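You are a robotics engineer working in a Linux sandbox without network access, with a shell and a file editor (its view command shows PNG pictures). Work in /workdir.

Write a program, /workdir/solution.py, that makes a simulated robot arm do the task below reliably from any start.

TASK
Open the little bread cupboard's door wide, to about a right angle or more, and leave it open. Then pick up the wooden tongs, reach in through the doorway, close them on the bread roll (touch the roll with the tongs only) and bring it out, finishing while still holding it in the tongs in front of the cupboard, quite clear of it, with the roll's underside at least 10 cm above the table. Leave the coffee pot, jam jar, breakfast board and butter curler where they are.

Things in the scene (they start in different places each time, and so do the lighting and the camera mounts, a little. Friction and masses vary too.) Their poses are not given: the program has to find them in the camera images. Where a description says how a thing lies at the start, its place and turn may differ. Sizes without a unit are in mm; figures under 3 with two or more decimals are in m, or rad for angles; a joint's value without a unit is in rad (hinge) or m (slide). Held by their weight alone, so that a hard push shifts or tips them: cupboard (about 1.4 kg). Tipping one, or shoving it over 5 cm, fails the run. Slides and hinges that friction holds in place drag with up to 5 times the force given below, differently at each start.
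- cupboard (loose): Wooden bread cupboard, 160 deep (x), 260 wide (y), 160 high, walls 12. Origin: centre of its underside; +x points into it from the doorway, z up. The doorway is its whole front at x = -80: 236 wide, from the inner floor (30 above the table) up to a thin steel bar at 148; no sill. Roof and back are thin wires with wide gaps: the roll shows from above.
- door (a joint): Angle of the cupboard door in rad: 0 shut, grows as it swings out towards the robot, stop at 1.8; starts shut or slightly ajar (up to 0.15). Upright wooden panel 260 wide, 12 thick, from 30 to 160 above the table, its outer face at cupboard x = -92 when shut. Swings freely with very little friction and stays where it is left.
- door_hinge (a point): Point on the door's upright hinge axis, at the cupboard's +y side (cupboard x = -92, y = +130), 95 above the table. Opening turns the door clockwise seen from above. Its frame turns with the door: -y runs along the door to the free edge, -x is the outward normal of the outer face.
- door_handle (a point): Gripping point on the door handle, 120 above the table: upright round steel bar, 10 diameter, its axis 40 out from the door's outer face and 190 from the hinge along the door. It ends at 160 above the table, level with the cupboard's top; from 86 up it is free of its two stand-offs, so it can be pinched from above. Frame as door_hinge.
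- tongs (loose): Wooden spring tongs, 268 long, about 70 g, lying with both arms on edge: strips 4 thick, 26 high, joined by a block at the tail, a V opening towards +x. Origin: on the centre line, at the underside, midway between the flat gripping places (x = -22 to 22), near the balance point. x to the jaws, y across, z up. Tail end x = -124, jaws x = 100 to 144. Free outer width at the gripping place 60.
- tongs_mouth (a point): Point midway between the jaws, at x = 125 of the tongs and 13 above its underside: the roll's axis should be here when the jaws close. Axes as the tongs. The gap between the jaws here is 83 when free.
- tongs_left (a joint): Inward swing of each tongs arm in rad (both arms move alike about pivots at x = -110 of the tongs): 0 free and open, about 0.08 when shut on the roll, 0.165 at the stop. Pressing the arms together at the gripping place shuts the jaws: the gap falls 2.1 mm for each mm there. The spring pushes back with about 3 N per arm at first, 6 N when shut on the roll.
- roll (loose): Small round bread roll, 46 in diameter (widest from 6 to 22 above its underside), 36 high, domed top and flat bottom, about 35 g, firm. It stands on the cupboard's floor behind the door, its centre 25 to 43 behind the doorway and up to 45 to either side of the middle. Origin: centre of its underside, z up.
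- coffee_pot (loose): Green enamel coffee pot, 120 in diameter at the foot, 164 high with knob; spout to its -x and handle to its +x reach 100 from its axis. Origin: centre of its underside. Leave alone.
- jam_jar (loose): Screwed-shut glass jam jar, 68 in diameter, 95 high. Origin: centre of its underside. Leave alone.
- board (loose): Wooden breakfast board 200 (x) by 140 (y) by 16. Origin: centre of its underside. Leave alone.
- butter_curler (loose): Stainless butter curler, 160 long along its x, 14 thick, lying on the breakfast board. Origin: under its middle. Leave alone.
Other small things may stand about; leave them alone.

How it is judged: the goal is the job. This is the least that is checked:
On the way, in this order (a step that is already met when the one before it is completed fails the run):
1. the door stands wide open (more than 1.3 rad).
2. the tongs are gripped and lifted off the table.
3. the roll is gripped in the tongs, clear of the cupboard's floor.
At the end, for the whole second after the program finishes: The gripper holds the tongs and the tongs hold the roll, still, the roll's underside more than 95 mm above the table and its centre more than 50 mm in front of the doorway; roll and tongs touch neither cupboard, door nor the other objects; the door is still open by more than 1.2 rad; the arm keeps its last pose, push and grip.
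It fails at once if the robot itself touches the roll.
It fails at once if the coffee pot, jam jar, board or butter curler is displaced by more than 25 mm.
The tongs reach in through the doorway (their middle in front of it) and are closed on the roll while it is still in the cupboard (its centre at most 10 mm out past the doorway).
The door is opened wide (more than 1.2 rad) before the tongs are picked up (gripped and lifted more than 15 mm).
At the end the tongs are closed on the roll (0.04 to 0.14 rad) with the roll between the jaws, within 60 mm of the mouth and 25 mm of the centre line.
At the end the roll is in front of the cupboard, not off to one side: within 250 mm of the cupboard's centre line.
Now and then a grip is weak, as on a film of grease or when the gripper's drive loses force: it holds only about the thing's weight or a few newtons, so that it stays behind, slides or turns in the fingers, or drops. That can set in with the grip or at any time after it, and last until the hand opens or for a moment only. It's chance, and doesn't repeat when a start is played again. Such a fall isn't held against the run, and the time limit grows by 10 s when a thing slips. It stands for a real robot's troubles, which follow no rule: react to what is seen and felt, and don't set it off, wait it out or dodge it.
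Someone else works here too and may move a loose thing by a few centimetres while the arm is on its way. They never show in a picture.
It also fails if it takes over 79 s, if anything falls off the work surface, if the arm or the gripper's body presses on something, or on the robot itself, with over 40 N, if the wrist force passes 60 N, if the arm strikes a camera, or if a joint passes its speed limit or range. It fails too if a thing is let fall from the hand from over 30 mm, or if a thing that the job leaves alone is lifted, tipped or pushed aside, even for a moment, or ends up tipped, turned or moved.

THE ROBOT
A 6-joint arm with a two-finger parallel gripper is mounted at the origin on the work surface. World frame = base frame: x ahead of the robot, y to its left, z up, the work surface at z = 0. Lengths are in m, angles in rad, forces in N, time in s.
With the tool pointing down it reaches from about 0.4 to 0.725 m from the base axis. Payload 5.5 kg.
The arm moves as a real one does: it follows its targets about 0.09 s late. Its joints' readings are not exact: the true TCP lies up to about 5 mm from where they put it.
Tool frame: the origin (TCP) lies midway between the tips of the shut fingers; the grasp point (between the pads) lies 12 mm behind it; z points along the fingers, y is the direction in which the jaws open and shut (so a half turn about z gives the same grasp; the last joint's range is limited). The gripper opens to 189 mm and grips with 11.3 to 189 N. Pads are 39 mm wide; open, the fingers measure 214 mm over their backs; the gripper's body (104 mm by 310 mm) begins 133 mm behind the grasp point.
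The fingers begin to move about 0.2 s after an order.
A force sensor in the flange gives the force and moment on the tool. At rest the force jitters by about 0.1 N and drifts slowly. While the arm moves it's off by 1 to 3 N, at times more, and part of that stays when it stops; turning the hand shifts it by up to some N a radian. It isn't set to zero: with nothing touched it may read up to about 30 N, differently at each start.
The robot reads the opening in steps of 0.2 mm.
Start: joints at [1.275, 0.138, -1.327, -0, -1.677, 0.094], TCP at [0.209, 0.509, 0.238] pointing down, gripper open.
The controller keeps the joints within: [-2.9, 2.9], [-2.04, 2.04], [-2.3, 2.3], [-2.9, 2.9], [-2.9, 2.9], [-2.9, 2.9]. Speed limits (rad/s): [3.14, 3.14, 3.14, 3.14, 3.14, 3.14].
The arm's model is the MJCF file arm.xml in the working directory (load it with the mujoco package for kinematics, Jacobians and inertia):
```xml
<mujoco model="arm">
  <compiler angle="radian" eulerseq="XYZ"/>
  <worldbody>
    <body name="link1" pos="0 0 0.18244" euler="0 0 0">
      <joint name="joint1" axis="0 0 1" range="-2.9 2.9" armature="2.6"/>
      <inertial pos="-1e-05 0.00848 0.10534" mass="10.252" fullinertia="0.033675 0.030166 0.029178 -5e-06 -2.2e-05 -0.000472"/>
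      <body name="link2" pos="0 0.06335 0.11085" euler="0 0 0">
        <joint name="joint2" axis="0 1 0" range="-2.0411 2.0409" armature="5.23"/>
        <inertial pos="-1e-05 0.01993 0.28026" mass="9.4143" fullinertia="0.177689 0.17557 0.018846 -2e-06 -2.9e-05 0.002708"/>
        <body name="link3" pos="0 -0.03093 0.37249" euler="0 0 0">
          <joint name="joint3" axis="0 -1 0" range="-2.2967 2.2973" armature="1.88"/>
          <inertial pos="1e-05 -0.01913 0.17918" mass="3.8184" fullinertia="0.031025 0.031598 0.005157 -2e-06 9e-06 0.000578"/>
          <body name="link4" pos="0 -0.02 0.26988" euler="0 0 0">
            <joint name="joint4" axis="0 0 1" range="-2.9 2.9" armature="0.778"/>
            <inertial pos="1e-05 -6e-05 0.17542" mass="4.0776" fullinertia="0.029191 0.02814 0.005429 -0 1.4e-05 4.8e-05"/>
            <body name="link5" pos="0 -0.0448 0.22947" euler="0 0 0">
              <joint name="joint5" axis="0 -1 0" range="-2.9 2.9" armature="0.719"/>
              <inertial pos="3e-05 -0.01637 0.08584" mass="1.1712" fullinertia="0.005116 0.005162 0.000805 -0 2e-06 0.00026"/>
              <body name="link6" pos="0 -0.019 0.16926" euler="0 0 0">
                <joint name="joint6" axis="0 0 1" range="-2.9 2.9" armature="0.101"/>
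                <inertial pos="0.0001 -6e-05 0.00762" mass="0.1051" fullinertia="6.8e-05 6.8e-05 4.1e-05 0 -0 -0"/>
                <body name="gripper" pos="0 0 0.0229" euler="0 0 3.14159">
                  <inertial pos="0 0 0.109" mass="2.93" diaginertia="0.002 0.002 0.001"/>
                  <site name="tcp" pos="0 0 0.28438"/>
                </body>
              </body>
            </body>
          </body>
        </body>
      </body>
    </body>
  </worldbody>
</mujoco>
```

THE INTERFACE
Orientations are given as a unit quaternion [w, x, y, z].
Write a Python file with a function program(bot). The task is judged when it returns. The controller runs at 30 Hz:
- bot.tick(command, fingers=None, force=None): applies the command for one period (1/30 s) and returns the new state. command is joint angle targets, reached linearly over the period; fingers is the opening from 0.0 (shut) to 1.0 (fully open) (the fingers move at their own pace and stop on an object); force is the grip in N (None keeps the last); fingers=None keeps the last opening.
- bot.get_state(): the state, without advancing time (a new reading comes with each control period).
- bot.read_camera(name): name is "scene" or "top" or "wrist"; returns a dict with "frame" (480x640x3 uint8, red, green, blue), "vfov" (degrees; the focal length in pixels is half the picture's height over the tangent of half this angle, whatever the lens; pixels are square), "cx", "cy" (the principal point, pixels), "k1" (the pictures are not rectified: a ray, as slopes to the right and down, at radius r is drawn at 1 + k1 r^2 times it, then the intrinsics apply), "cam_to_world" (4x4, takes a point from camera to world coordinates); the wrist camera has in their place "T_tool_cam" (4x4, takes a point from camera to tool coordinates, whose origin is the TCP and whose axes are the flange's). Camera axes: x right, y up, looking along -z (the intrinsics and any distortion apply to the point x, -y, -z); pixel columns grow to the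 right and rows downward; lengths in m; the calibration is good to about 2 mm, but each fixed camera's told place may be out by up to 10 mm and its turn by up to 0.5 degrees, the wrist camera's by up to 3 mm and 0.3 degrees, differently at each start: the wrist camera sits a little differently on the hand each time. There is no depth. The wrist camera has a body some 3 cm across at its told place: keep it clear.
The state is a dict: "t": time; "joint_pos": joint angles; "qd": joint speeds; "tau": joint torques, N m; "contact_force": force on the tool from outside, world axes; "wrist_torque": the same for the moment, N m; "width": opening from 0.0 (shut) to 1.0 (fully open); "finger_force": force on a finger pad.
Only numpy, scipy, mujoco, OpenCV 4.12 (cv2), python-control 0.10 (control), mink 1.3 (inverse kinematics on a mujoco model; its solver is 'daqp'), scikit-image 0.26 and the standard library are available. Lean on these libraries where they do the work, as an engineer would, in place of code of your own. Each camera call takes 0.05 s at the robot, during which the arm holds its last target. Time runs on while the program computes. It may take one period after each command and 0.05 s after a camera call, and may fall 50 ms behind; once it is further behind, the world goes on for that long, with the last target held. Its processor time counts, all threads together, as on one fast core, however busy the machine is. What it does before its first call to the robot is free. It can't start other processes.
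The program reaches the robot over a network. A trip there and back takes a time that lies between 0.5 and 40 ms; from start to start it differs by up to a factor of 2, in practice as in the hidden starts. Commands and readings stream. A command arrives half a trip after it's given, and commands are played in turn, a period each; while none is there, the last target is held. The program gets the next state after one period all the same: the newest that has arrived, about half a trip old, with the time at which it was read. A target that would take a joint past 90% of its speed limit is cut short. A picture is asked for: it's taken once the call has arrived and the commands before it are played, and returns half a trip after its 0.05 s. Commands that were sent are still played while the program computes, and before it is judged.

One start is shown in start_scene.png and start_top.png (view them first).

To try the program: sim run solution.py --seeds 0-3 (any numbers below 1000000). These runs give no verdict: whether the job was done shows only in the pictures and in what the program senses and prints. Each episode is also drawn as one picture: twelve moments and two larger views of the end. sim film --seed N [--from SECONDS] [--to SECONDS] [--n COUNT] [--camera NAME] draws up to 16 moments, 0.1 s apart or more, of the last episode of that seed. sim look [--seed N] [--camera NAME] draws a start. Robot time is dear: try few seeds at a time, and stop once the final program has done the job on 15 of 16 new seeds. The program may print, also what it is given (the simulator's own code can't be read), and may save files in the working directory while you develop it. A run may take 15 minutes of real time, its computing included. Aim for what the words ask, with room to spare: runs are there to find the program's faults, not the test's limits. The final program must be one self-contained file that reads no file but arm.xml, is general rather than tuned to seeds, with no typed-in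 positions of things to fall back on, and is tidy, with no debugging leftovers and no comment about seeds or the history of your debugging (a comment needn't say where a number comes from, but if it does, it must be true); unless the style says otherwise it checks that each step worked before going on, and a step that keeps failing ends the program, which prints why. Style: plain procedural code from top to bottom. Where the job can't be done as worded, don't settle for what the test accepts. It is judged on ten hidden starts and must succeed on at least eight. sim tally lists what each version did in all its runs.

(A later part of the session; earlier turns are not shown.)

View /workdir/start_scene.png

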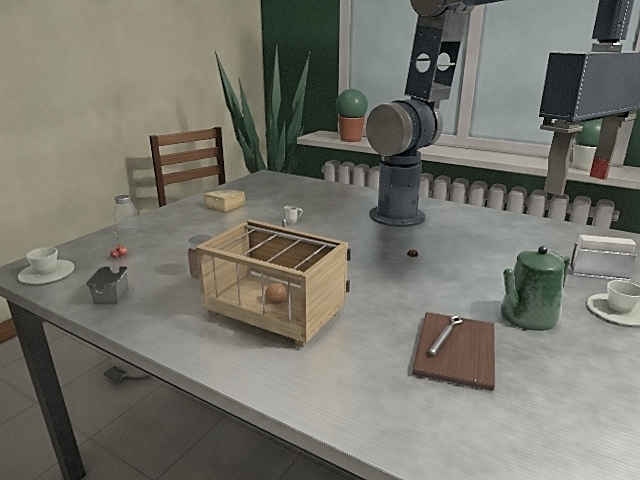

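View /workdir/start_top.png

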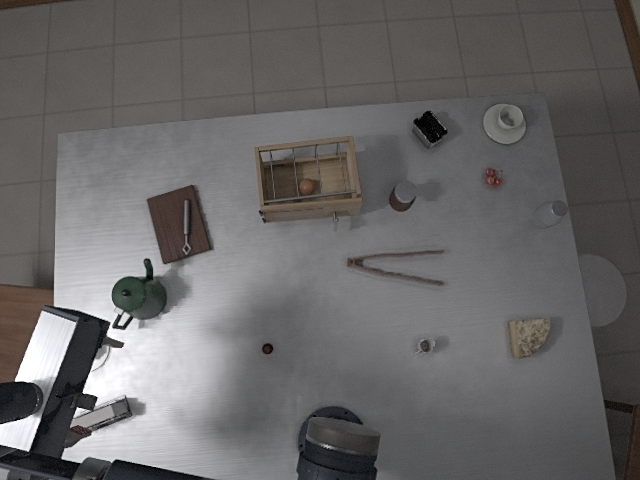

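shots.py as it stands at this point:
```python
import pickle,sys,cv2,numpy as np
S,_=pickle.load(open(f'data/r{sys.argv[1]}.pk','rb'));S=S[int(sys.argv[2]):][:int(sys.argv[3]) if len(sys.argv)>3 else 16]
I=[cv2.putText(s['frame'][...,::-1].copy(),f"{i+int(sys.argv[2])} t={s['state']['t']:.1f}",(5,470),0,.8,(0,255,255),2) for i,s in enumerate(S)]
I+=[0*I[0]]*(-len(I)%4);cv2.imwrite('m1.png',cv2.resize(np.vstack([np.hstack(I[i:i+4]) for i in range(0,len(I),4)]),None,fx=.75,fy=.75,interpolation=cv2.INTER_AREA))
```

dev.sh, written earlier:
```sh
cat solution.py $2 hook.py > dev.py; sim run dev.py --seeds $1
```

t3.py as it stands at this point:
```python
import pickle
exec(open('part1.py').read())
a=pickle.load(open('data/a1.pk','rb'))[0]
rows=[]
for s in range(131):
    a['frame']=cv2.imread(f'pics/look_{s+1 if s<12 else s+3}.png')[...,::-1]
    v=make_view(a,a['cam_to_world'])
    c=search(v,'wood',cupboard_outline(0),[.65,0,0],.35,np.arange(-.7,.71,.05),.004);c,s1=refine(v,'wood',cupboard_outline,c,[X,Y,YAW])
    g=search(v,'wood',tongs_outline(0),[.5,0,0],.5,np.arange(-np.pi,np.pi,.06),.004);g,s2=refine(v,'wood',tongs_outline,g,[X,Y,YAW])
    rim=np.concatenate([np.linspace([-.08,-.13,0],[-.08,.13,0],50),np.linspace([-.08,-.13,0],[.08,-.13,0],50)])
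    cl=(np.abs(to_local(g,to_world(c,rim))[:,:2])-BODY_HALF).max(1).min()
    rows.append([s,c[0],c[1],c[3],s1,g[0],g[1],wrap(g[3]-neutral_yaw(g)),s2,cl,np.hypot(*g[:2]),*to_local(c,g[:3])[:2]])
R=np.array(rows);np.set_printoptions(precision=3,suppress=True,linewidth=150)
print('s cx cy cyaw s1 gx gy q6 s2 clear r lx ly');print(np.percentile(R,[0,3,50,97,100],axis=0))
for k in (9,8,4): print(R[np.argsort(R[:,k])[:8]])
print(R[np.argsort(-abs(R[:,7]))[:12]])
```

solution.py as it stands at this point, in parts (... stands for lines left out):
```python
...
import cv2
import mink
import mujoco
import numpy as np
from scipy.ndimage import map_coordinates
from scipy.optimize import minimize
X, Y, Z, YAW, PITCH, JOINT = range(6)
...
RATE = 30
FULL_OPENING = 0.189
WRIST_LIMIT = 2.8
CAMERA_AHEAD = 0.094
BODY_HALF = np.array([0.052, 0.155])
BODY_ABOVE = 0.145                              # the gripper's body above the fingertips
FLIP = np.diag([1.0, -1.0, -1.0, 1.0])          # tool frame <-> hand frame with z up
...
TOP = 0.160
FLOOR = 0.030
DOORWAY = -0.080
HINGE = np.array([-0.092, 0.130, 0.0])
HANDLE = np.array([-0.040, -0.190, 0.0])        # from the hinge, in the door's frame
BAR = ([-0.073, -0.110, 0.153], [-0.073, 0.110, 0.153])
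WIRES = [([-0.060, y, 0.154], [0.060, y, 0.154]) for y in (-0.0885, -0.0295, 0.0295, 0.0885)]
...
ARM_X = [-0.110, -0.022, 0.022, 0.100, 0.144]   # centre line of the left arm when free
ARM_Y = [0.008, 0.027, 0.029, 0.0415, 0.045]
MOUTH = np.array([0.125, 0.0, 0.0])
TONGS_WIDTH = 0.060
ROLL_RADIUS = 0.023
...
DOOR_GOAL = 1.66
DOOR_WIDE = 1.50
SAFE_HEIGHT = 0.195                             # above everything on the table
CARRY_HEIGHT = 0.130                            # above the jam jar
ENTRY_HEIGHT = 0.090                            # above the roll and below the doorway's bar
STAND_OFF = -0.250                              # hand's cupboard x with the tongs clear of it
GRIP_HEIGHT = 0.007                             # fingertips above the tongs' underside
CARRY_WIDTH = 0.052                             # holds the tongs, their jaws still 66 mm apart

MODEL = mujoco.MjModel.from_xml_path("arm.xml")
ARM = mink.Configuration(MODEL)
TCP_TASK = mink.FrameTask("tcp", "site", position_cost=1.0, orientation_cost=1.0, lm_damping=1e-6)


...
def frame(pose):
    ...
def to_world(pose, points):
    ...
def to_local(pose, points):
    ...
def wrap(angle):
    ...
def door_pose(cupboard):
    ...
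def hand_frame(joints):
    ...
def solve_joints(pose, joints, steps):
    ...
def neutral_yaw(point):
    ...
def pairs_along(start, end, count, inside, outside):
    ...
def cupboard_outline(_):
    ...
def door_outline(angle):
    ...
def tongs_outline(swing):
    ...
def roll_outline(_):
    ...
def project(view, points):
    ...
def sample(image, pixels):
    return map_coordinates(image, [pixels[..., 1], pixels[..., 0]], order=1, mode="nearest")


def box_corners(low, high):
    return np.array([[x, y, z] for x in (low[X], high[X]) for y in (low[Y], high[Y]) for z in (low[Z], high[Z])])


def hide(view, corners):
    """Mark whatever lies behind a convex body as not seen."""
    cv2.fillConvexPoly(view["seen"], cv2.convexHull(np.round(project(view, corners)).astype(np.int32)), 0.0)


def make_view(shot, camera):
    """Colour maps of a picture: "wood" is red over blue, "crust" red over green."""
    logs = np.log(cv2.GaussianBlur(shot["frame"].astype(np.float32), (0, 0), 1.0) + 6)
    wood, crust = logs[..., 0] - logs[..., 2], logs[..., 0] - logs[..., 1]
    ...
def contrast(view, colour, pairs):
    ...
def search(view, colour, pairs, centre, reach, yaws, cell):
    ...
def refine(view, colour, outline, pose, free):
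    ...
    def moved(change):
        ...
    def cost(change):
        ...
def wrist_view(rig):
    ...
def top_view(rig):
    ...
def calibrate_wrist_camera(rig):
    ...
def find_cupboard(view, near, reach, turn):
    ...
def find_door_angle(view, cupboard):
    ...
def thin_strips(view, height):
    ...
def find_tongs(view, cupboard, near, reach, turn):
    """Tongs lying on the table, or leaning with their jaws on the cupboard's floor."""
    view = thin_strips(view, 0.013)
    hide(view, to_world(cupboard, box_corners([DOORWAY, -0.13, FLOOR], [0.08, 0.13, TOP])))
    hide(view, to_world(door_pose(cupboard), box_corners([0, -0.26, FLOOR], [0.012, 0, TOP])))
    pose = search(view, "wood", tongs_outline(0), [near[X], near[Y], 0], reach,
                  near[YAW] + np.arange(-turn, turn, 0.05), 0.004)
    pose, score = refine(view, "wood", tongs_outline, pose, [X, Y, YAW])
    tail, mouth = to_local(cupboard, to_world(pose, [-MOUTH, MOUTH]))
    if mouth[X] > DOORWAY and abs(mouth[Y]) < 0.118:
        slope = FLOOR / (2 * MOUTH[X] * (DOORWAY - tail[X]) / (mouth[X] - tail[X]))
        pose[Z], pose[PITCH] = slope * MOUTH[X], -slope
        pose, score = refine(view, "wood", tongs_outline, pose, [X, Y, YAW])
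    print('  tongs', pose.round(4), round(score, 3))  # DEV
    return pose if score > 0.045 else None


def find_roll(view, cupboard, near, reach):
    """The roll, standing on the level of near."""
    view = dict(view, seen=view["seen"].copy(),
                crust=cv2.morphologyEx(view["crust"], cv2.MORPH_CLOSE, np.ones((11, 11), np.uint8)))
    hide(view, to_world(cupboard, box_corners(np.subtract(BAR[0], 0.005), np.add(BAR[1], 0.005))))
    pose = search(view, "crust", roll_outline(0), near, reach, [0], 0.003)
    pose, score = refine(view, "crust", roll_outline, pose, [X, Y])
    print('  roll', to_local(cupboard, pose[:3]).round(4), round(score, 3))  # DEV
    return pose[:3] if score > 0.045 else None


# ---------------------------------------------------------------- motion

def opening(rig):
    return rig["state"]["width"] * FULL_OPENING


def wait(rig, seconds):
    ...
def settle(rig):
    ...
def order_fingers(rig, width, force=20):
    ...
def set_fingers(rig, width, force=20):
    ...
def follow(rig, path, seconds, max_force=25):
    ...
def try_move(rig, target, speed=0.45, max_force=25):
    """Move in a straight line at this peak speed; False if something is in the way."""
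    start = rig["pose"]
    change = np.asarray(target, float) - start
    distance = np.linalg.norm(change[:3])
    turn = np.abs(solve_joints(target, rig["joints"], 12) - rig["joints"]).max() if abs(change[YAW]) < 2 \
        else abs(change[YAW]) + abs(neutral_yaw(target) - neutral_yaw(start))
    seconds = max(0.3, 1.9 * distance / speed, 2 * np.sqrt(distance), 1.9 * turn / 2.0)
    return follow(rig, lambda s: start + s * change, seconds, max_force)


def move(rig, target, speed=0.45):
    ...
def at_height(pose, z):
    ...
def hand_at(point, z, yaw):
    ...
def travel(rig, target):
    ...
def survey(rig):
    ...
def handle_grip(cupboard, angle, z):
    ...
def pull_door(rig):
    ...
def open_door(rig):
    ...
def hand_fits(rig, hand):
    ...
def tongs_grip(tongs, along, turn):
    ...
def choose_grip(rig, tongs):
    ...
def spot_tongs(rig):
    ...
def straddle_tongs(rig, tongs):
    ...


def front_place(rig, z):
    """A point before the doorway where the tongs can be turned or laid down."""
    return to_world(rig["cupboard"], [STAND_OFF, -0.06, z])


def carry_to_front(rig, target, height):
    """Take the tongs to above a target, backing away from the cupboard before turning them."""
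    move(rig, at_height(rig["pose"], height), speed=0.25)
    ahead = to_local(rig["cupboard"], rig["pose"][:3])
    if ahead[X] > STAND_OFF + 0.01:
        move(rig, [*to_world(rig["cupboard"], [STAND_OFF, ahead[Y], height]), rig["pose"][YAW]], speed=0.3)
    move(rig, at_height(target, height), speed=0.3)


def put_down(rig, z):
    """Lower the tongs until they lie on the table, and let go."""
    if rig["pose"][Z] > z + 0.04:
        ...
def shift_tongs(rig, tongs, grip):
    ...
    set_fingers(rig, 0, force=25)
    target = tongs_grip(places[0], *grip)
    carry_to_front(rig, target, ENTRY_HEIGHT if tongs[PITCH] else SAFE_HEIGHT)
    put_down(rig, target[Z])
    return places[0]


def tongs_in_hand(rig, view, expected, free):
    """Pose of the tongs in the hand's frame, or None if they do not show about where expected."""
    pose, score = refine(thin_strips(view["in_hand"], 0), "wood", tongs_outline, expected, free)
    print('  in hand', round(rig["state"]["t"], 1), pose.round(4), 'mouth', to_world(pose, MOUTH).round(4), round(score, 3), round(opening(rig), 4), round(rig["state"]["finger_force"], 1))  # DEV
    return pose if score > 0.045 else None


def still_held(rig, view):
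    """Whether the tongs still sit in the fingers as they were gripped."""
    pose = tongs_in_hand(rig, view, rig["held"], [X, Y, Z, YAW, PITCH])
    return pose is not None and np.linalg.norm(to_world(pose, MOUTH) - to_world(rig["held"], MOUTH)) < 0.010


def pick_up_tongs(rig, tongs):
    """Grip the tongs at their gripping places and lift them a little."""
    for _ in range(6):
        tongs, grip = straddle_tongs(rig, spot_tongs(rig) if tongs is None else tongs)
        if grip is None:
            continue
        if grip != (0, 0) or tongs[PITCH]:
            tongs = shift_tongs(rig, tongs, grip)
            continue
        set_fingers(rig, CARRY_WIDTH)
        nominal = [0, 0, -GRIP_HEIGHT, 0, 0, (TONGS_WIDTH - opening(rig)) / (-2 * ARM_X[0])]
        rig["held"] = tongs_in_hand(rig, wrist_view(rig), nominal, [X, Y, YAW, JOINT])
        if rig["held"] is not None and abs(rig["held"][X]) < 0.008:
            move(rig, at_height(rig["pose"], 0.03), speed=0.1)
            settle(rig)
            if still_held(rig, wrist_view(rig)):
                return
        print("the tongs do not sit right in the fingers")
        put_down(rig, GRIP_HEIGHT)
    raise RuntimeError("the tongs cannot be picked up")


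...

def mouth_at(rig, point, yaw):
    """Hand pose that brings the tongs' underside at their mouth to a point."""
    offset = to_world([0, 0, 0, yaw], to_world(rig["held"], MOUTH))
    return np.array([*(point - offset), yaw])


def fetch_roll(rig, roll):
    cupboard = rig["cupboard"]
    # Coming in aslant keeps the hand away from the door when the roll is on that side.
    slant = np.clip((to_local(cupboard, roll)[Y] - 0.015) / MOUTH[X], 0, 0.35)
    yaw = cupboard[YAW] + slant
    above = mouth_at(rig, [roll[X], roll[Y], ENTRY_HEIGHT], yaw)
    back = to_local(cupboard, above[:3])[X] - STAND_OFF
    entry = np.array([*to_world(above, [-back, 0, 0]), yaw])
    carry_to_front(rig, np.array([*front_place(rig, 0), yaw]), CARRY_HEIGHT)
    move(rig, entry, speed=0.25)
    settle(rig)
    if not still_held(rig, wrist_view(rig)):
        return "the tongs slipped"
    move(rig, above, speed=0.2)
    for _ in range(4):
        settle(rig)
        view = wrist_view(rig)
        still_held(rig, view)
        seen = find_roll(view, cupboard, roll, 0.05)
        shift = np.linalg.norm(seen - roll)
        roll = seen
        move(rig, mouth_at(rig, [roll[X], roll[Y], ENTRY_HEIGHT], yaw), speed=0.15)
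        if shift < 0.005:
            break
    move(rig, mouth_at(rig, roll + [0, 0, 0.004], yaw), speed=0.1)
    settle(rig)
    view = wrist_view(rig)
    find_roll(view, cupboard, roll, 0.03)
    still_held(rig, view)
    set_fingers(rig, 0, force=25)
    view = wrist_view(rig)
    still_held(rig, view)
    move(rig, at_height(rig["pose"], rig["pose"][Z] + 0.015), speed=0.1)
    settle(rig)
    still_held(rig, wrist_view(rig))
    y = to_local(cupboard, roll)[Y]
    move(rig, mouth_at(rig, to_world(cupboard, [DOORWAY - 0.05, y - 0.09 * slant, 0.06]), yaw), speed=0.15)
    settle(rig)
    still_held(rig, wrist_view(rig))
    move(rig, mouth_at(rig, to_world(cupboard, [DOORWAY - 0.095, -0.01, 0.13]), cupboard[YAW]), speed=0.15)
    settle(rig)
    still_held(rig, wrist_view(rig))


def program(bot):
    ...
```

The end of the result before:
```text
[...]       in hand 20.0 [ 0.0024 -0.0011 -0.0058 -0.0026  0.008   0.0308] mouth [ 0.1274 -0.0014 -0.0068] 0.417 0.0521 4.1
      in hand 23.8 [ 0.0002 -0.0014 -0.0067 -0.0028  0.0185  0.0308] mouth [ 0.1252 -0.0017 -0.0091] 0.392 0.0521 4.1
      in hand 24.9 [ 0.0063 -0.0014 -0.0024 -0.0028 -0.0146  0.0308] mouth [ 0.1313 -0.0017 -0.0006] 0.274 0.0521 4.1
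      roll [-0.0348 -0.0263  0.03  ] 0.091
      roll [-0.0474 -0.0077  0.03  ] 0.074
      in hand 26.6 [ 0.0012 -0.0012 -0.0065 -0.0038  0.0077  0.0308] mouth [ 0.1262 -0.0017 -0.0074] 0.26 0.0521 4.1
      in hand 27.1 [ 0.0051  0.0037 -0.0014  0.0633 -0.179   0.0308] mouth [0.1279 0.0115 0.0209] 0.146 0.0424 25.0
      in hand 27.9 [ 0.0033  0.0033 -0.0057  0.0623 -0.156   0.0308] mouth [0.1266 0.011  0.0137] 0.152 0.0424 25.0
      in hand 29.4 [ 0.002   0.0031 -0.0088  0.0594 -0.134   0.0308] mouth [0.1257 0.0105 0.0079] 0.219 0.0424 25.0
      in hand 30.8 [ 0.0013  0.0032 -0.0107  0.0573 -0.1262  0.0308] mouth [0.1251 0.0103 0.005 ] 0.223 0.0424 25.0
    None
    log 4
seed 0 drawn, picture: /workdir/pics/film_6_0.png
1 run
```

```bash
cd /workdir; python shots.py 4 1
```

View /workdir/m1.png

View /workdir/pics/film_6_0.png

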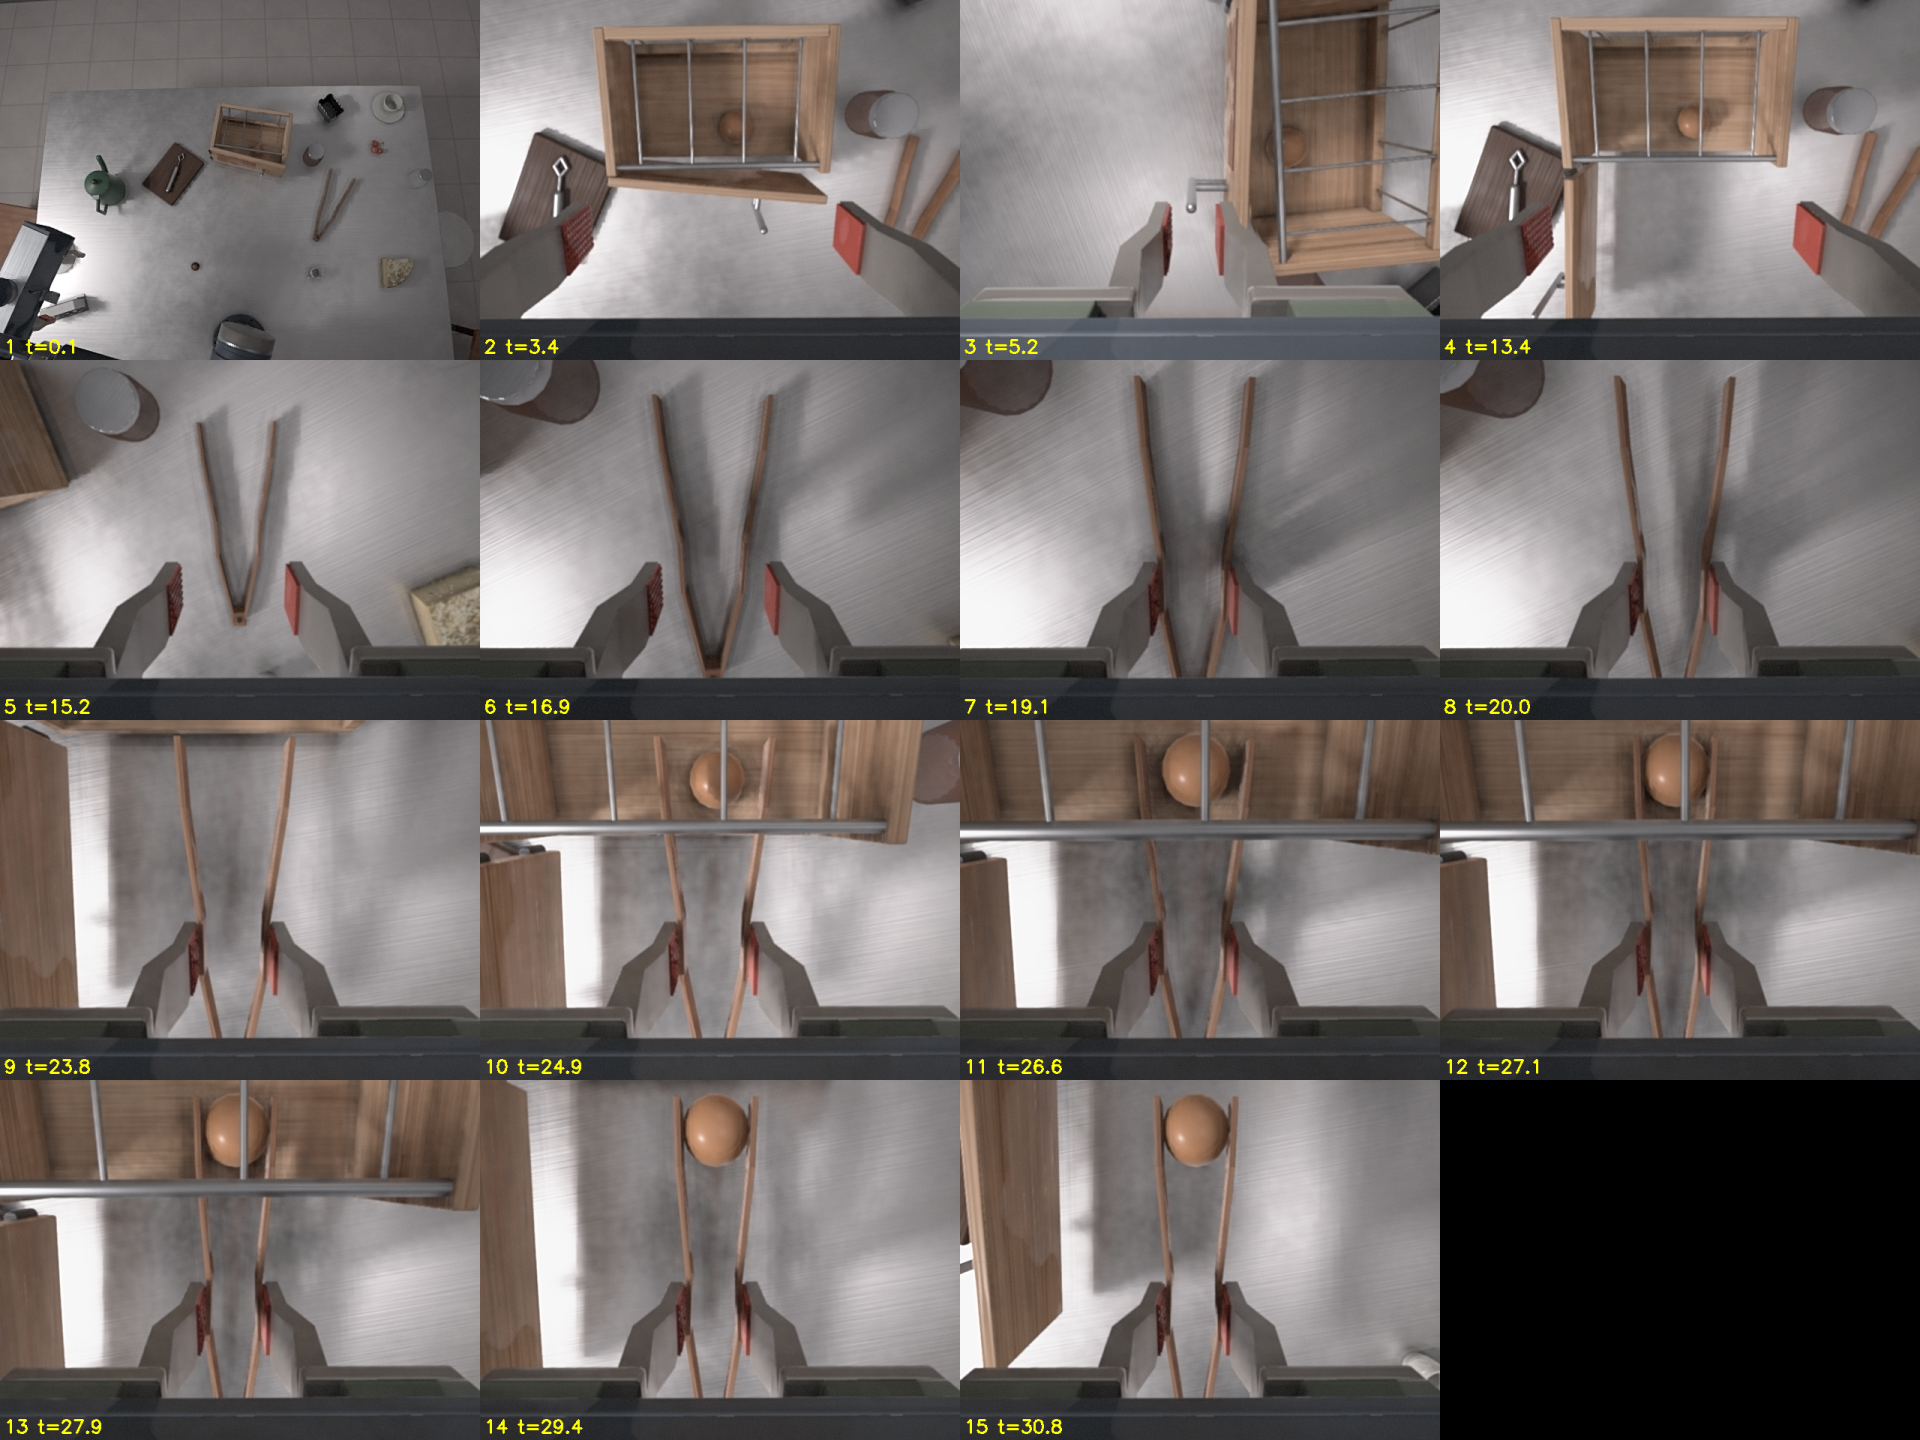

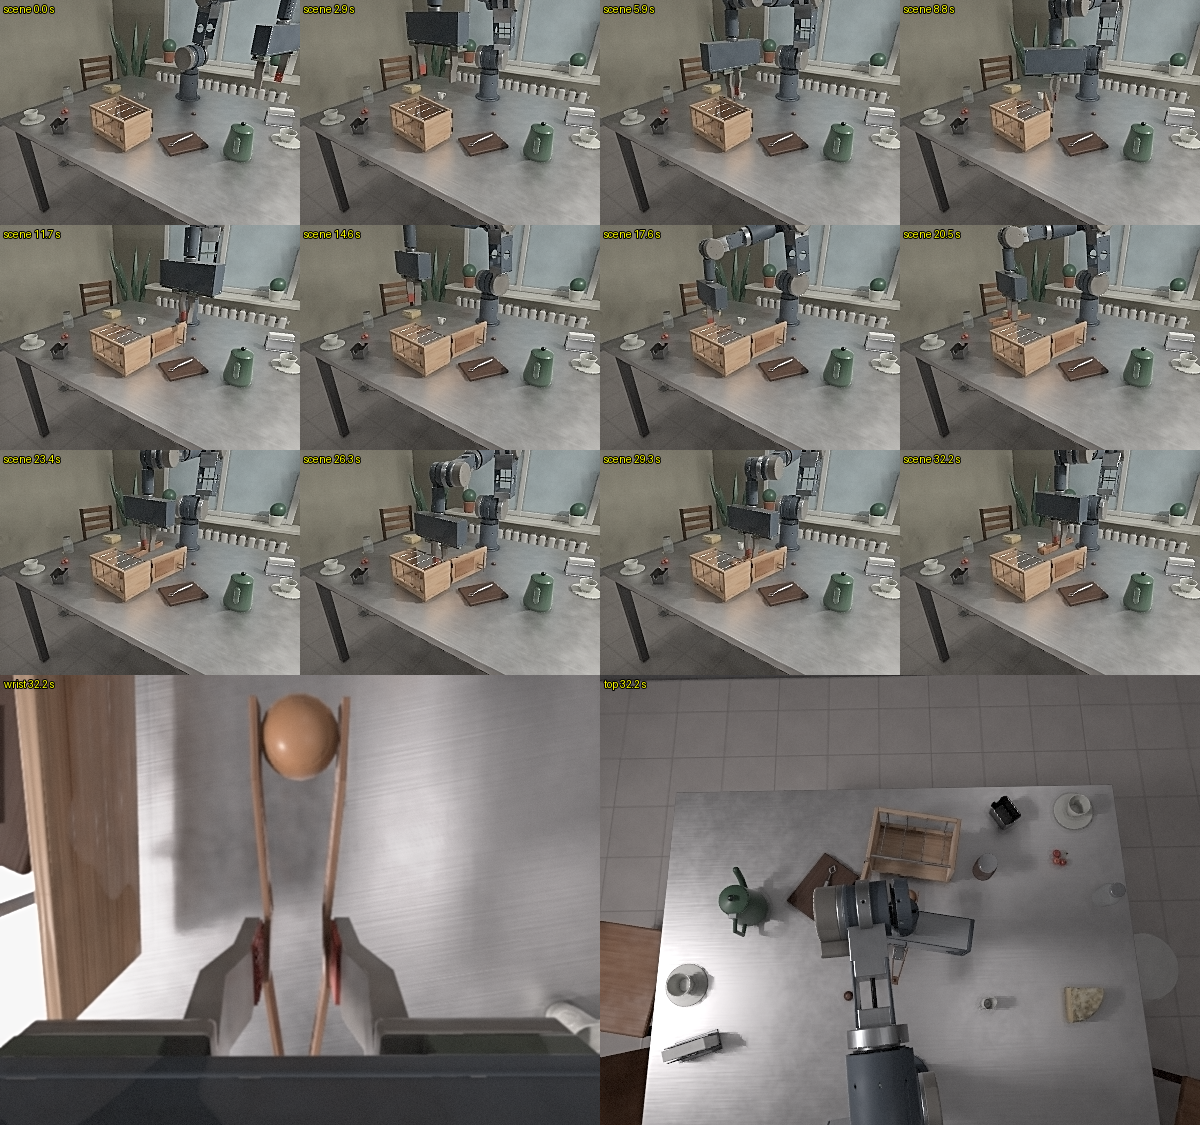

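```bash
cd /workdir; python - <<'E'
s=open('solution.py').read()
a=s.index('def find_roll(');b=s.index('# ---------------------------------------------------------------- motion')
s=s[:a]+'''def find_roll(view, cupboard, near, reach, free=(X, Y)):
    """The roll's underside centre, within reach of near and on its level unless Z is free."""
    crust, seen = view["crust"], view["seen"]
    inside = to_local(cupboard, near)[X] > DOORWAY
    if inside:
        # Bridge the steel wires, and count only what is redder than the cupboard's wood.
        kernel = np.ones((15, 15), np.uint8)
        steel = cv2.dilate(np.uint8(view["wood"] < 0.2), np.ones((5, 5), np.uint8)) > 0
        crust = np.where(steel, cv2.morphologyEx(crust, cv2.MORPH_CLOSE, kernel), crust)
        crust = np.maximum(crust - np.median(crust[view["wood"] >= 0.2]), 0)
        seen = seen * ~steel
    pose = search(dict(view, crust=crust), "crust", roll_outline(0), near, reach, [0], 0.003)
    pose, score = refine(dict(view, crust=crust, seen=seen), "crust", roll_outline, pose, list(free))
    print('  roll', to_local(cupboard, pose[:3]).round(4), round(score, 3))  # DEV
    return pose[:3] if score > (0.045 if inside else 0.15) else None


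'''+s[b:]
a=s.index('def still_held(');b=s.index('def pick_up_tongs')
s=s[:a]+'''def still_held(rig, view, tolerance):
    """Whether the tongs still sit in the fingers as they were gripped."""
    pose = tongs_in_hand(rig, view, rig["held"], [X, Y, Z, YAW, PITCH])
    return (pose is not None and rig["state"]["finger_force"] > 1
            and np.linalg.norm(to_world(pose, MOUTH) - to_world(rig["held"], MOUTH)) < tolerance)


'''+s[b:]
s=s.replace('''            if still_held(rig, wrist_view(rig)):
                return
''','''            if still_held(rig, wrist_view(rig), 0.006):
                rig["rest"] = at_height(rig["pose"], GRIP_HEIGHT)
                return
''')
s=s.replace("(TONGS_WIDTH - opening(rig)) / (-2 * ARM_X[0])]","swing_now(rig)]")
s=s.replace('''def tongs_in_hand(''','''def swing_now(rig):
    return (TONGS_WIDTH - opening(rig)) / (-2 * ARM_X[0])


def tongs_in_hand(''')
a=s.index('def fetch_roll(')
s=s[:a]+'''def locate_roll(rig, view):
    """The roll in a survey's view: on the table if it has fallen out, else on the cupboard's floor."""
    cupboard = rig["cupboard"]
    outside = dict(view, seen=view["seen"].copy())
    hide_cupboard(outside, cupboard)
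    roll = find_roll(outside, cupboard, to_world(cupboard, [-0.24, -0.02, 0]), 0.15) if "held" in rig else None
    if roll is None:
        floor = dict(view, seen=np.zeros_like(view["seen"]))
        paint(floor, to_world(cupboard, box_corners([-0.085, -0.118, FLOOR], [0.06, 0.118, FLOOR + 0.02])), 1.0)
        roll = find_roll(floor, cupboard, to_world(cupboard, [-0.02, 0, FLOOR]), 0.095)
    if roll is None:
        raise RuntimeError("the roll is nowhere to be seen")
    return roll


def past_the_jaws(rig, view):
    """The view with the jaws of the held tongs masked."""
    view = dict(view, seen=view["seen"].copy())
    y = ARM_Y[-1] - swing_now(rig) * (ARM_X[-1] - ARM_X[0])
    for side in ([1, 1, 1], [1, -1, 1]):
        jaw = side * box_corners([0.04, y - 0.002, 0], [ARM_X[-1] + 0.003, y + 0.004, 0.026])
        hide(view, to_world(rig["pose"], to_world(rig["held"], jaw)))
    return view


def roll_sag(rig):
    """How far the roll hangs below its place between the jaws, or None if it is not there."""
    settle(rig)
    mouth = to_world(rig["pose"], to_world(rig["held"], MOUTH)) - [0, 0, JAW_CLEARANCE]
    roll = find_roll(past_the_jaws(rig, wrist_view(rig)), rig["cupboard"], mouth, 0.03, (X, Y, Z))
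    print('  sag', round(rig["state"]["t"], 1), None if roll is None else to_local([*mouth, rig["pose"][YAW]], roll), round(opening(rig), 4), round(rig["state"]["finger_force"], 1))  # DEV
    if roll is None or not shut_on_roll(rig) or np.linalg.norm((roll - mouth)[:2]) > 0.025:
        return None
    return mouth[Z] - roll[Z]


def shut_on_roll(rig):
    return 0.06 < swing_now(rig) < 0.115


def approach_yaw(rig, roll):
    """The heading from which the tongs can take the roll with the hand clear of the door."""
    cupboard = rig["cupboard"]
    if roll[Z] > 0:
        return cupboard[YAW] + np.clip((to_local(cupboard, roll)[Y] - 0.015) / MOUTH[X], 0, 0.35)
    for turn in sorted(np.arange(-1.0, 2.01, 0.1), key=abs):
        if hand_fits(rig, mouth_at(rig, roll, cupboard[YAW] + turn)):
            return cupboard[YAW] + turn
    raise RuntimeError("the roll lies where the tongs cannot get at it")


def reach_for_roll(rig, roll):
    """Go in above the roll, line up on it and lower the jaws round it. Returns what went wrong, if anything."""
    cupboard = rig["cupboard"]
    yaw = approach_yaw(rig, roll)
    carry_to_front(rig, np.array([*front_place(rig, 0), yaw]), CARRY_HEIGHT)
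    above = mouth_at(rig, [roll[X], roll[Y], ENTRY_HEIGHT], yaw)
    move(rig, backed_off(rig, above), speed=0.25)
    settle(rig)
    if not still_held(rig, wrist_view(rig), 0.007):
        return "the tongs slipped on the way"
    for _ in range(4):
        if not try_move(rig, mouth_at(rig, [roll[X], roll[Y], ENTRY_HEIGHT], yaw), speed=0.2, max_force=8):
            return "the tongs met something on the way in"
        settle(rig)
        view = wrist_view(rig)
        if not still_held(rig, view, 0.015):
            return "the tongs slipped above the roll"
        last, roll = roll, find_roll(past_the_jaws(rig, view), cupboard, roll, 0.05)
        if roll is None:
            return "the roll is not where it was"
        if np.linalg.norm(roll - last) < 0.005:
            break
    if not try_move(rig, mouth_at(rig, roll + [0, 0, JAW_CLEARANCE], yaw), speed=0.1, max_force=8):
        return "the tongs met something on the way down"
    settle(rig)
    return None


def take_roll(rig):
    """Shut the tongs on the roll and lift it a little. If that fails, leave it standing and say why."""
    low = rig["pose"]
    set_fingers(rig, 0, force=25)
    if shut_on_roll(rig):
        move(rig, at_height(low, low[Z] + 0.025), speed=0.1)
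        sag = roll_sag(rig)
        if sag is not None and sag < 0.016:
            return None
        try_move(rig, low, speed=0.08, max_force=10)
    set_fingers(rig, CARRY_WIDTH)
    return "the roll did not come up with the tongs"


def bring_roll_out(rig):
    """Carry the roll out in front of the cupboard and hold it up. Returns what went wrong, if anything."""
    cupboard = rig["cupboard"]
    move(rig, backed_off(rig, rig["pose"]), speed=0.15)
    sag = roll_sag(rig)
    if sag is None or sag > 0.02:
        return "the roll slipped on the way out"
    goal = to_world(cupboard, [DOORWAY - 0.095, -0.01, HOLD_HEIGHT])
    move(rig, mouth_at(rig, goal, cupboard[YAW]), speed=0.15)
    sag = roll_sag(rig)
    for _ in range(3):
        if sag is None or sag > 0.04:
            break
        if sag > 0.008:
            move(rig, mouth_at(rig, goal + [0, 0, sag], cupboard[YAW]), speed=0.1)
        wait(rig, 0.4)
        before, sag = sag, roll_sag(rig)
        if sag is not None and abs(sag - before) < 0.003:
            return None
    return "the roll slipped as it was held up"


def start_afresh(rig, roll_lost):
    """Lay down whatever is still in the hand. Returns where the tongs should now lie, if known."""
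    if rig["state"]["finger_force"] < 0.5 and opening(rig) < CARRY_WIDTH + 0.001:
        print("the tongs have dropped")
        return None
    try_move(rig, backed_off(rig, rig["pose"]), speed=0.12, max_force=10)
    if roll_lost:
        # The roll may lie anywhere in front, so the tongs go back to where they came from.
        place = rig["rest"]
        move(rig, at_height(rig["pose"], SAFE_HEIGHT), speed=0.25)
        move(rig, at_height(place, SAFE_HEIGHT), speed=0.3)
    else:
        place = np.array([*front_place(rig, GRIP_HEIGHT), rig["cupboard"][YAW]])
        move(rig, at_height(place, max(rig["pose"][Z], 0.04)), speed=0.15)
    put_down(rig, GRIP_HEIGHT)
    return np.array([place[X], place[Y], 0, place[YAW], 0, 0])


# ---------------------------------------------------------------- the job

def do_job(rig):
    calibrate_wrist_camera(rig)
    print('  mount', rig["mount_error"].round(4))  # DEV
    top = top_view(rig)
    rig["cupboard"] = find_cupboard(top, [0.65, 0, 0, 0], 0.35, 0.7)
    if rig["cupboard"] is None:
        raise RuntimeError("the cupboard is nowhere to be seen")
    tongs = find_tongs(top, rig["cupboard"], [0.45, 0, 0, 0], 0.55, np.pi)
    for _ in range(4):
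        roll = locate_roll(rig, open_door(rig))
        pick_up_tongs(rig, tongs)
        trouble = reach_for_roll(rig, roll) or take_roll(rig)
        roll_outside = roll[Z] == 0
        if trouble is None:
            trouble = bring_roll_out(rig)
            roll_outside = not shut_on_roll(rig)
        if trouble is None:
            return
        print(trouble)
        tongs = start_afresh(rig, roll_outside)
    raise RuntimeError("the roll could not be fetched in four tries")


def program(bot):
    state = bot.get_state()
    hand = hand_frame(state["joint_pos"])
    home = np.array([*hand[:3, 3], np.arctan2(hand[Y, X], hand[X, X])])
    rig = {"bot": bot, "state": state, "joints": state["joint_pos"].copy(), "pose": home, "home": home,
           "mount_error": np.zeros(3)}
    try:
        do_job(rig)
        print(f"holding the roll in the tongs, door open by {rig['cupboard'][JOINT]:.2f} rad")
    except RuntimeError as reason:
        print(f"giving up: {reason}")
'''
s=s.replace('''def hide(view, corners):
    """Mark whatever lies behind a convex body as not seen."""
    cv2.fillConvexPoly(view["seen"], cv2.convexHull(np.round(project(view, corners)).astype(np.int32)), 0.0)
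''','''def paint(view, corners, seen):
    cv2.fillConvexPoly(view["seen"], cv2.convexHull(np.round(project(view, corners)).astype(np.int32)), seen)


def hide(view, corners):
    """Mark whatever lies behind a convex body as not seen."""
    paint(view, corners, 0.0)


def hide_cupboard(view, cupboard):
    hide(view, to_world(cupboard, box_corners([DOORWAY, -0.13, FLOOR], [0.08, 0.13, TOP])))
    hide(view, to_world(door_pose(cupboard), box_corners([0, -0.26, FLOOR], [0.012, 0, TOP])))
''')
s=s.replace('''    view = thin_strips(view, 0.013)
    hide(view, to_world(cupboard, box_corners([DOORWAY, -0.13, FLOOR], [0.08, 0.13, TOP])))
    hide(view, to_world(door_pose(cupboard), box_corners([0, -0.26, FLOOR], [0.012, 0, TOP])))
''','''    view = thin_strips(view, 0.013)
    hide_cupboard(view, cupboard)
''')
s=s.replace('''def carry_to_front(rig, target, height):
    """Take the tongs to above a target, backing away from the cupboard before turning them."""
    move(rig, at_height(rig["pose"], height), speed=0.25)
    ahead = to_local(rig["cupboard"], rig["pose"][:3])
    if ahead[X] > STAND_OFF + 0.01:
        move(rig, [*to_world(rig["cupboard"], [STAND_OFF, ahead[Y], height]), rig["pose"][YAW]], speed=0.3)
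''','''def backed_off(rig, hand):
    """The hand's pose drawn straight back from the cupboard until the tongs are clear of it."""
    point = to_local(rig["cupboard"], hand[:3])
    point[X] = min(point[X], STAND_OFF)
    return np.array([*to_world(rig["cupboard"], point), hand[YAW]])


def carry_to_front(rig, target, height):
    """Take the tongs to above a target, backing away from the cupboard before turning them."""
    move(rig, at_height(rig["pose"], height), speed=0.25)
    move(rig, backed_off(rig, rig["pose"]), speed=0.3)
''')
s=s.replace('''    distance = np.linalg.norm(change[:3])
''','''    if np.abs(change).max() < 0.0003:
        return True
    distance = np.linalg.norm(change[:3])
''')
s=s.replace('''CARRY_WIDTH =''','''JAW_CLEARANCE = 0.004                           # jaws above whatever the roll stands on
HOLD_HEIGHT = 0.135                             # jaws above the table at the end
CARRY_WIDTH =''')
open('solution.py','w').write(s)
E
cat > t3.py <<'E'
import pickle
exec(open('solution.py').read()); P=print; print=lambda *a:L.append(a)
a=pickle.load(open('data/a1.pk','rb'))[0];L=[];rows=[]
for s in range(131):
    a['frame']=cv2.imread(f'pics/look_{s+1 if s<12 else s+3}.png')[...,::-1]
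    v=make_view(a,a['cam_to_world']);c=find_cupboard(v,[.65,0,0,0],.35,.7);find_tongs(v,c,[.45,0,0,0],.55,np.pi)
    rows.append([s,*L[-1][1][:5],L[-1][2]])
R=np.array(rows);np.set_printoptions(precision=3,suppress=True,linewidth=150)
P(np.percentile(R,[0,3,50,97,100],axis=0));P(R[np.argsort(R[:,-1])[:8]])
E
python t3.py; bash dev.sh 1-4
```

```text
[[  0.      0.366  -0.449   0.     -3.012   0.      0.056]
 [  3.9     0.378  -0.416   0.     -2.89    0.      0.065]
 [ 65.      0.49   -0.29    0.     -0.41    0.      0.096]
 [126.1     0.564  -0.195   0.      2.55    0.      0.157]
 [130.      0.579  -0.155   0.      3.046   0.      0.184]]
[[ 71.      0.571  -0.285   0.     -1.619   0.      0.056]
 [ 20.      0.493  -0.29    0.      1.32    0.      0.061]
 [ 54.      0.546  -0.224   0.     -0.526   0.      0.064]
 [  8.      0.466  -0.267   0.     -1.079   0.      0.065]
 [ 13.      0.519  -0.39    0.      1.804   0.      0.065]
 [108.      0.51   -0.218   0.     -0.481   0.      0.07 ]
 [ 17.      0.415  -0.359   0.      1.217   0.      0.071]
 [100.      0.467  -0.275   0.      1.105   0.      0.072]]
seed 1: stopped at 79.00 s: out of time (79.0 s, 1.18 s of it while the program computed)
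  peaks (forces smoothed over 0.04 s; joint_speed as a share of its limit): {'wrist_N': 5.61, 'joint_speed': 0.62}
  printed:
      mount [ 0.0008 -0.0013 -0.    ]
      tongs [ 0.4905 -0.3708  0.     -2.1304  0.      0.    ] 0.149
      survey 3.6 [ 0.711  -0.0357  0.      0.1633  0.      0.    ] 0.04
      again [ 0.7118 -0.0345  0.      0.1653  0.      0.    ]
      handle 0.009682541366143403 11.999748051166534 [ 2.2 -4.7 -1.9]
      survey 13.7 [ 0.71   -0.036   0.      0.1645  0.      0.    ] 1.6400000000000001
      roll [-0.0208 -0.0124  0.03  ] 0.083
      tongs [ 0.5003 -0.3882  0.     -2.1244  0.      0.    ] 0.254
      tongs [ 0.4994 -0.3868  0.     -2.1211  0.      0.    ] 0.297
      in hand 20.8 [ 0.0026 -0.0007 -0.007  -0.0008  0.      0.0296] mouth [ 0.1276 -0.0008 -0.007 ] 0.337 0.0521 4.1
      in hand 21.6 [ 0.0025 -0.0007 -0.0048 -0.0009  0.0201  0.0296] mouth [ 0.1274 -0.0008 -0.0073] 0.341 0.0521 3.9
      in hand 25.9 [ 0.0014 -0.0002 -0.0036 -0.0049  0.0401  0.0296] mouth [ 0.1263 -0.0008 -0.0086] 0.331 0.0521 3.9
      in hand 27.0 [ 0.0014 -0.0002 -0.0033 -0.0043  0.0308  0.0296] mouth [ 0.1263 -0.0007 -0.0071] 0.22 0.0521 3.9
      roll [-0.0224 -0.0124  0.03  ] 0.083
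      roll [-0.0199 -0.0133  0.0379] 0.094
      sag 29.5 [ 0.0025 -0.0009 -0.0171] 0.0424 25.0
    the roll did not come up with the tongs
      survey 37.3 [ 0.7098 -0.0359  0.      0.1641  0.      0.    ] 1.6400000000000001
      roll [-0.3572 -0.0705  0.    ] 0.088
      roll [-0.0202 -0.0131  0.03  ] 0.083
      tongs [ 0.4739 -0.1373  0.      0.159   0.      0.    ] 0.252
      tongs [ 0.4674 -0.1377  0.      0.1585  0.      0.    ] 0.306
      tongs [ 0.4674 -0.1377  0.      0.1588  0.      0.    ] 0.306
      in hand 43.3 [ 0.0011 -0.0002 -0.007  -0.0015  0.      0.0322] mouth [ 0.1261 -0.0004 -0.007 ] 0.325 0.0521 4.6
      in hand 44.1 [ 0.0017 -0.0003 -0.0053 -0.0016  0.0189  0.0322] mouth [ 0.1267 -0.0005 -0.0077] 0.326 0.0521 4.0
      in hand 46.1 [ 0.0006 -0.0002 -0.007  -0.0012  0.0196  0.0322] mouth [ 0.1256 -0.0003 -0.0095] 0.326 0.0521 4.0
      in hand 47.4 [ 0.     -0.0004 -0.0074 -0.0053  0.0552  0.0322] mouth [ 0.1249 -0.0011 -0.0143] 0.203 0.0521 4.0
      roll [-0.0218 -0.0141  0.03  ] 0.083
      roll [-0.0191 -0.0144  0.0348] 0.088
      sag 49.8 [ 0.0028 -0.0003 -0.0202] 0.0429 25.0
    the roll did not come up with the tongs
      survey 57.6 [ 0.71   -0.0359  0.      0.1653  0.      0.    ] 1.6400000000000001
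      roll [-0.3512 -0.0698  0.    ] 0.088
      roll [-0.0201 -0.0143  0.03  ] 0.08
      tongs [ 0.4794 -0.1363  0.      0.1621  0.      0.    ] 0.252
      tongs [ 0.4731 -0.1364  0.      0.1622  0.      0.    ] 0.308
      tongs [ 0.473  -0.137   0.      0.1618  0.      0.    ] 0.305
      in hand 63.8 [ 0.001  -0.0003 -0.007   0.0014  0.      0.0324] mouth [ 0.126  -0.0001 -0.007 ] 0.326 0.0521 4.2
      in hand 64.6 [ 0.0017 -0.0002 -0.0053  0.0005  0.0199  0.0324] mouth [ 0.1267 -0.0002 -0.0078] 0.328 0.0521 4.0
      in hand 66.7 [ 0.0009 -0.0002 -0.0065  0.0008  0.0115  0.0324] mouth [ 0.1259 -0.0001 -0.008 ] 0.324 0.0521 4.0
      in hand 67.9 [ 0.     -0.0004 -0.0073 -0.0046  0.0551  0.0324] mouth [ 0.1248 -0.001  -0.0142] 0.208 0.0521 4.0
      roll [-0.0219 -0.0153  0.03  ] 0.086
      roll [-0.0191 -0.0155  0.0327] 0.088
      sag 70.4 [ 0.0028 -0.0002 -0.0223] 0.0429 25.0
    the roll did not come up with the tongs
      survey 78.2 [ 0.71   -0.0358  0.      0.1632  0.      0.    ] 1.635
      roll [-0.3508 -0.0713  0.    ] 0.087
      roll [-0.0204 -0.0161  0.03  ] 0.079
seed 2: ran (48.16 s, 0.8 s of it while the program computed)
  peaks (forces smoothed over 0.04 s; joint_speed as a share of its limit): {'wrist_N': 6.66, 'joint_speed': 0.62}; upsets: ['tongs was moved 19 mm at 15.0 s']
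  printed:
      mount [ 0.0015  0.0014 -0.    ]
      tongs [ 0.5328 -0.2789  0.     -0.6279  0.      0.    ] 0.092
      survey 3.2 [ 0.7059  0.0849  0.     -0.1461  0.      0.    ] 0.02
      again [ 0.7064  0.0861  0.     -0.1536  0.      0.    ]
      handle 0.009682541366143403 12.000819593667984 [-0.4 -3.3 -8.4]
      survey 13.3 [ 0.704   0.0852  0.     -0.1538  0.      0.    ] 1.625
      roll [-0.0162  0.0248  0.03  ] 0.097
      tongs [ 0.5382 -0.2884  0.     -0.6197  0.      0.    ] 0.321
      tongs [ 0.5374 -0.2879  0.     -0.6184  0.      0.    ] 0.384
      in hand 19.3 [ 0.0009 -0.001  -0.007  -0.0039  0.      0.0315] mouth [ 0.1259 -0.0015 -0.007 ] 0.407 0.0521 4.0
      in hand 20.2 [ 0.0008 -0.0009 -0.0065 -0.0034 -0.0021  0.0315] mouth [ 0.1258 -0.0013 -0.0063] 0.421 0.0521 3.8
      in hand 25.1 [ 0.0006 -0.0004 -0.003  -0.015   0.0881  0.0315] mouth [ 0.1251 -0.0023 -0.014 ] 0.417 0.0521 3.8
    the tongs slipped on the way
      survey 31.3 [ 0.7043  0.0848  0.     -0.1496  0.      0.    ] 1.635
      roll [-0.3488 -0.0601  0.    ] 0.083
      roll [-0.0164  0.0244  0.03  ] 0.099
      tongs [ 0.4477  0.0632  0.     -0.16    0.      0.    ] 0.318
      tongs [ 0.4467  0.0633  0.     -0.1587  0.      0.    ] 0.372
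      in hand 36.7 [ 0.0015 -0.001  -0.007  -0.0052  0.      0.032 ] mouth [ 0.1265 -0.0017 -0.007 ] 0.408 0.0521 3.7
      in hand 37.5 [ 0.0023 -0.0004 -0.0012 -0.0147  0.0788  0.032 ] mouth [ 0.1269 -0.0022 -0.011 ] 0.415 0.0521 3.8
      in hand 39.6 [ 0.0008 -0.0004 -0.0027 -0.0144  0.0846  0.032 ] mouth [ 0.1254 -0.0022 -0.0133] 0.415 0.0521 3.8
      in hand 40.9 [ 0.0004 -0.0011 -0.0077 -0.0093  0.0507  0.032 ] mouth [ 0.1252 -0.0023 -0.014 ] 0.224 0.0521 3.8
      roll [-0.0169  0.0261  0.03  ] 0.109
      roll [-0.0174  0.0267  0.05  ] 0.086
      sag 43.4 [-0.0004  0.0006 -0.005 ] 0.0424 25.0
      roll [-0.1232  0.0266  0.0495] 0.267
      sag 44.9 [ 0.0006  0.0005 -0.0055] 0.0424 25.0
      roll [-0.1751 -0.0093  0.1299] 0.279
      sag 46.4 [-0.0001  0.0007 -0.0011] 0.0424 25.0
      roll [-0.175  -0.0093  0.1298] 0.279
      sag 46.9 [-0.      0.0007 -0.0012] 0.0424 25.0
    holding the roll in the tongs, door open by 1.64 rad
    log 7
seed 3: ran (31.82 s, 0.66 s of it while the program computed)
  peaks (forces smoothed over 0.04 s; joint_speed as a share of its limit): {'wrist_N': 6.8, 'joint_speed': 0.61}; upsets: ['tongs was moved 25 mm at 8.0 s']
  printed:
      mount [-0.0006  0.0004 -0.    ]
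      tongs [ 0.5039 -0.2931  0.     -1.4717  0.      0.    ] 0.078
      survey 3.4 [0.7242 0.0468 0.     0.0327 0.     0.    ] 0.01
      again [0.7248 0.0476 0.     0.0251 0.     0.    ]
      handle 0.009682541366143403 12.000666707754135 [2.  1.4 1.3]
      survey 13.6 [0.7238 0.0471 0.     0.0329 0.     0.    ] 1.6400000000000001
      roll [-0.0537 -0.0064  0.03  ] 0.11
      tongs [ 0.4864 -0.2615  0.     -1.4668  0.      0.    ] 0.229
      tongs [ 0.4861 -0.2598  0.     -1.4653  0.      0.    ] 0.262
      in hand 19.6 [ 0.0037 -0.0007 -0.007  -0.0034  0.      0.0281] mouth [ 0.1287 -0.0012 -0.007 ] 0.32 0.0521 3.9
      in hand 20.4 [ 0.0045 -0.0007 -0.0009 -0.0042  0.0547  0.0281] mouth [ 0.1293 -0.0012 -0.0077] 0.332 0.0521 3.9
      in hand 24.1 [ 0.0065 -0.0005  0.0019 -0.0049  0.0759  0.0281] mouth [ 0.1312 -0.0011 -0.0076] 0.358 0.0521 3.9
      in hand 25.1 [ 0.0066 -0.0005  0.0007 -0.0059  0.0607  0.0281] mouth [ 0.1314 -0.0012 -0.0069] 0.261 0.0521 3.9
      roll [-0.055 -0.007  0.03 ] 0.11
      roll [-0.056  -0.0069  0.0526] 0.12
      sag 27.6 [-0.001   0.0001 -0.0024] 0.0426 25.0
      roll [-0.1205 -0.0069  0.055 ] 0.263
      sag 28.6 [0.0008 0.0001 0.    ] 0.0426 25.0
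      roll [-0.1742 -0.0102  0.125 ] 0.279
      sag 30.0 [ 0.0008 -0.0002 -0.006 ] 0.0426 25.0
      roll [-0.1742 -0.0102  0.1249] 0.279
      sag 30.5 [ 0.0008 -0.0002 -0.0061] 0.0426 25.0
    holding the roll in the tongs, door open by 1.64 rad
    log 5
seed 4: ran (33.46 s, 0.52 s of it while the program computed)
  peaks (forces smoothed over 0.04 s; joint_speed as a share of its limit): {'wrist_N': 5.2, 'joint_speed': 0.62}
  printed:
      mount [-0.0009  0.0011 -0.    ]
      tongs [ 0.5732 -0.322   0.      1.3149  0.      0.    ] 0.104
      survey 3.5 [ 0.7324 -0.0324  0.     -0.1463  0.      0.    ] 0.065
      again [ 0.7302 -0.0311  0.     -0.1437  0.      0.    ]
      handle 0.009682541366143403 11.999692171812057 [-7.  -2.3 -2.2]
      survey 13.4 [ 0.7281 -0.032   0.     -0.1471  0.      0.    ] 1.635
      roll [-0.0204  0.0558  0.03  ] 0.084
      tongs [ 0.5798 -0.3332  0.      1.3276  0.      0.    ] 0.216
      tongs [ 0.5784 -0.3345  0.      1.3272  0.      0.    ] 0.264
      in hand 19.6 [ 0.0041 -0.0001 -0.007   0.0013  0.      0.0307] mouth [ 0.1291  0.     -0.007 ] 0.298 0.0521 4.0
      in hand 20.4 [ 0.0094  0.0001 -0.0005 -0.0003  0.0369  0.0307] mouth [ 0.1343  0.     -0.0051] 0.306 0.0521 3.9
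      in hand 24.9 [ 0.0063  0.0001 -0.0032 -0.0006  0.0319  0.0307] mouth [ 0.1312  0.     -0.0071] 0.319 0.0521 3.9
      in hand 26.2 [ 0.0048  0.     -0.0035 -0.0024 -0.0117  0.0307] mouth [ 0.1298 -0.0003 -0.0021] 0.175 0.0521 3.9
      roll [-0.0224  0.0576  0.03  ] 0.095
      roll [-0.0222  0.0588  0.045 ] 0.083
      sag 28.7 [ 0.0005  0.001  -0.01  ] 0.0426 25.0
      roll [-0.1258  0.0573  0.0435] 0.216
      sag 30.2 [ 0.0017 -0.0009 -0.0115] 0.0426 25.0
      roll [-0.174  -0.01    0.1246] 0.24
      sag 31.7 [ 0.001  -0.     -0.0064] 0.0426 25.0
      roll [-0.1745 -0.01    0.1268] 0.239
      sag 32.2 [ 0.0005 -0.     -0.0042] 0.0426 25.0
    holding the roll in the tongs, door open by 1.64 rad
    log 6
seed 1 drawn, picture: /workdir/pics/film_10_1.png
seed 2 drawn, picture: /workdir/pics/film_10_2.png
seed 3 drawn, picture: /workdir/pics/film_10_3.png
seed 4 drawn, picture: /workdir/pics/film_10_4.png
4 run
```

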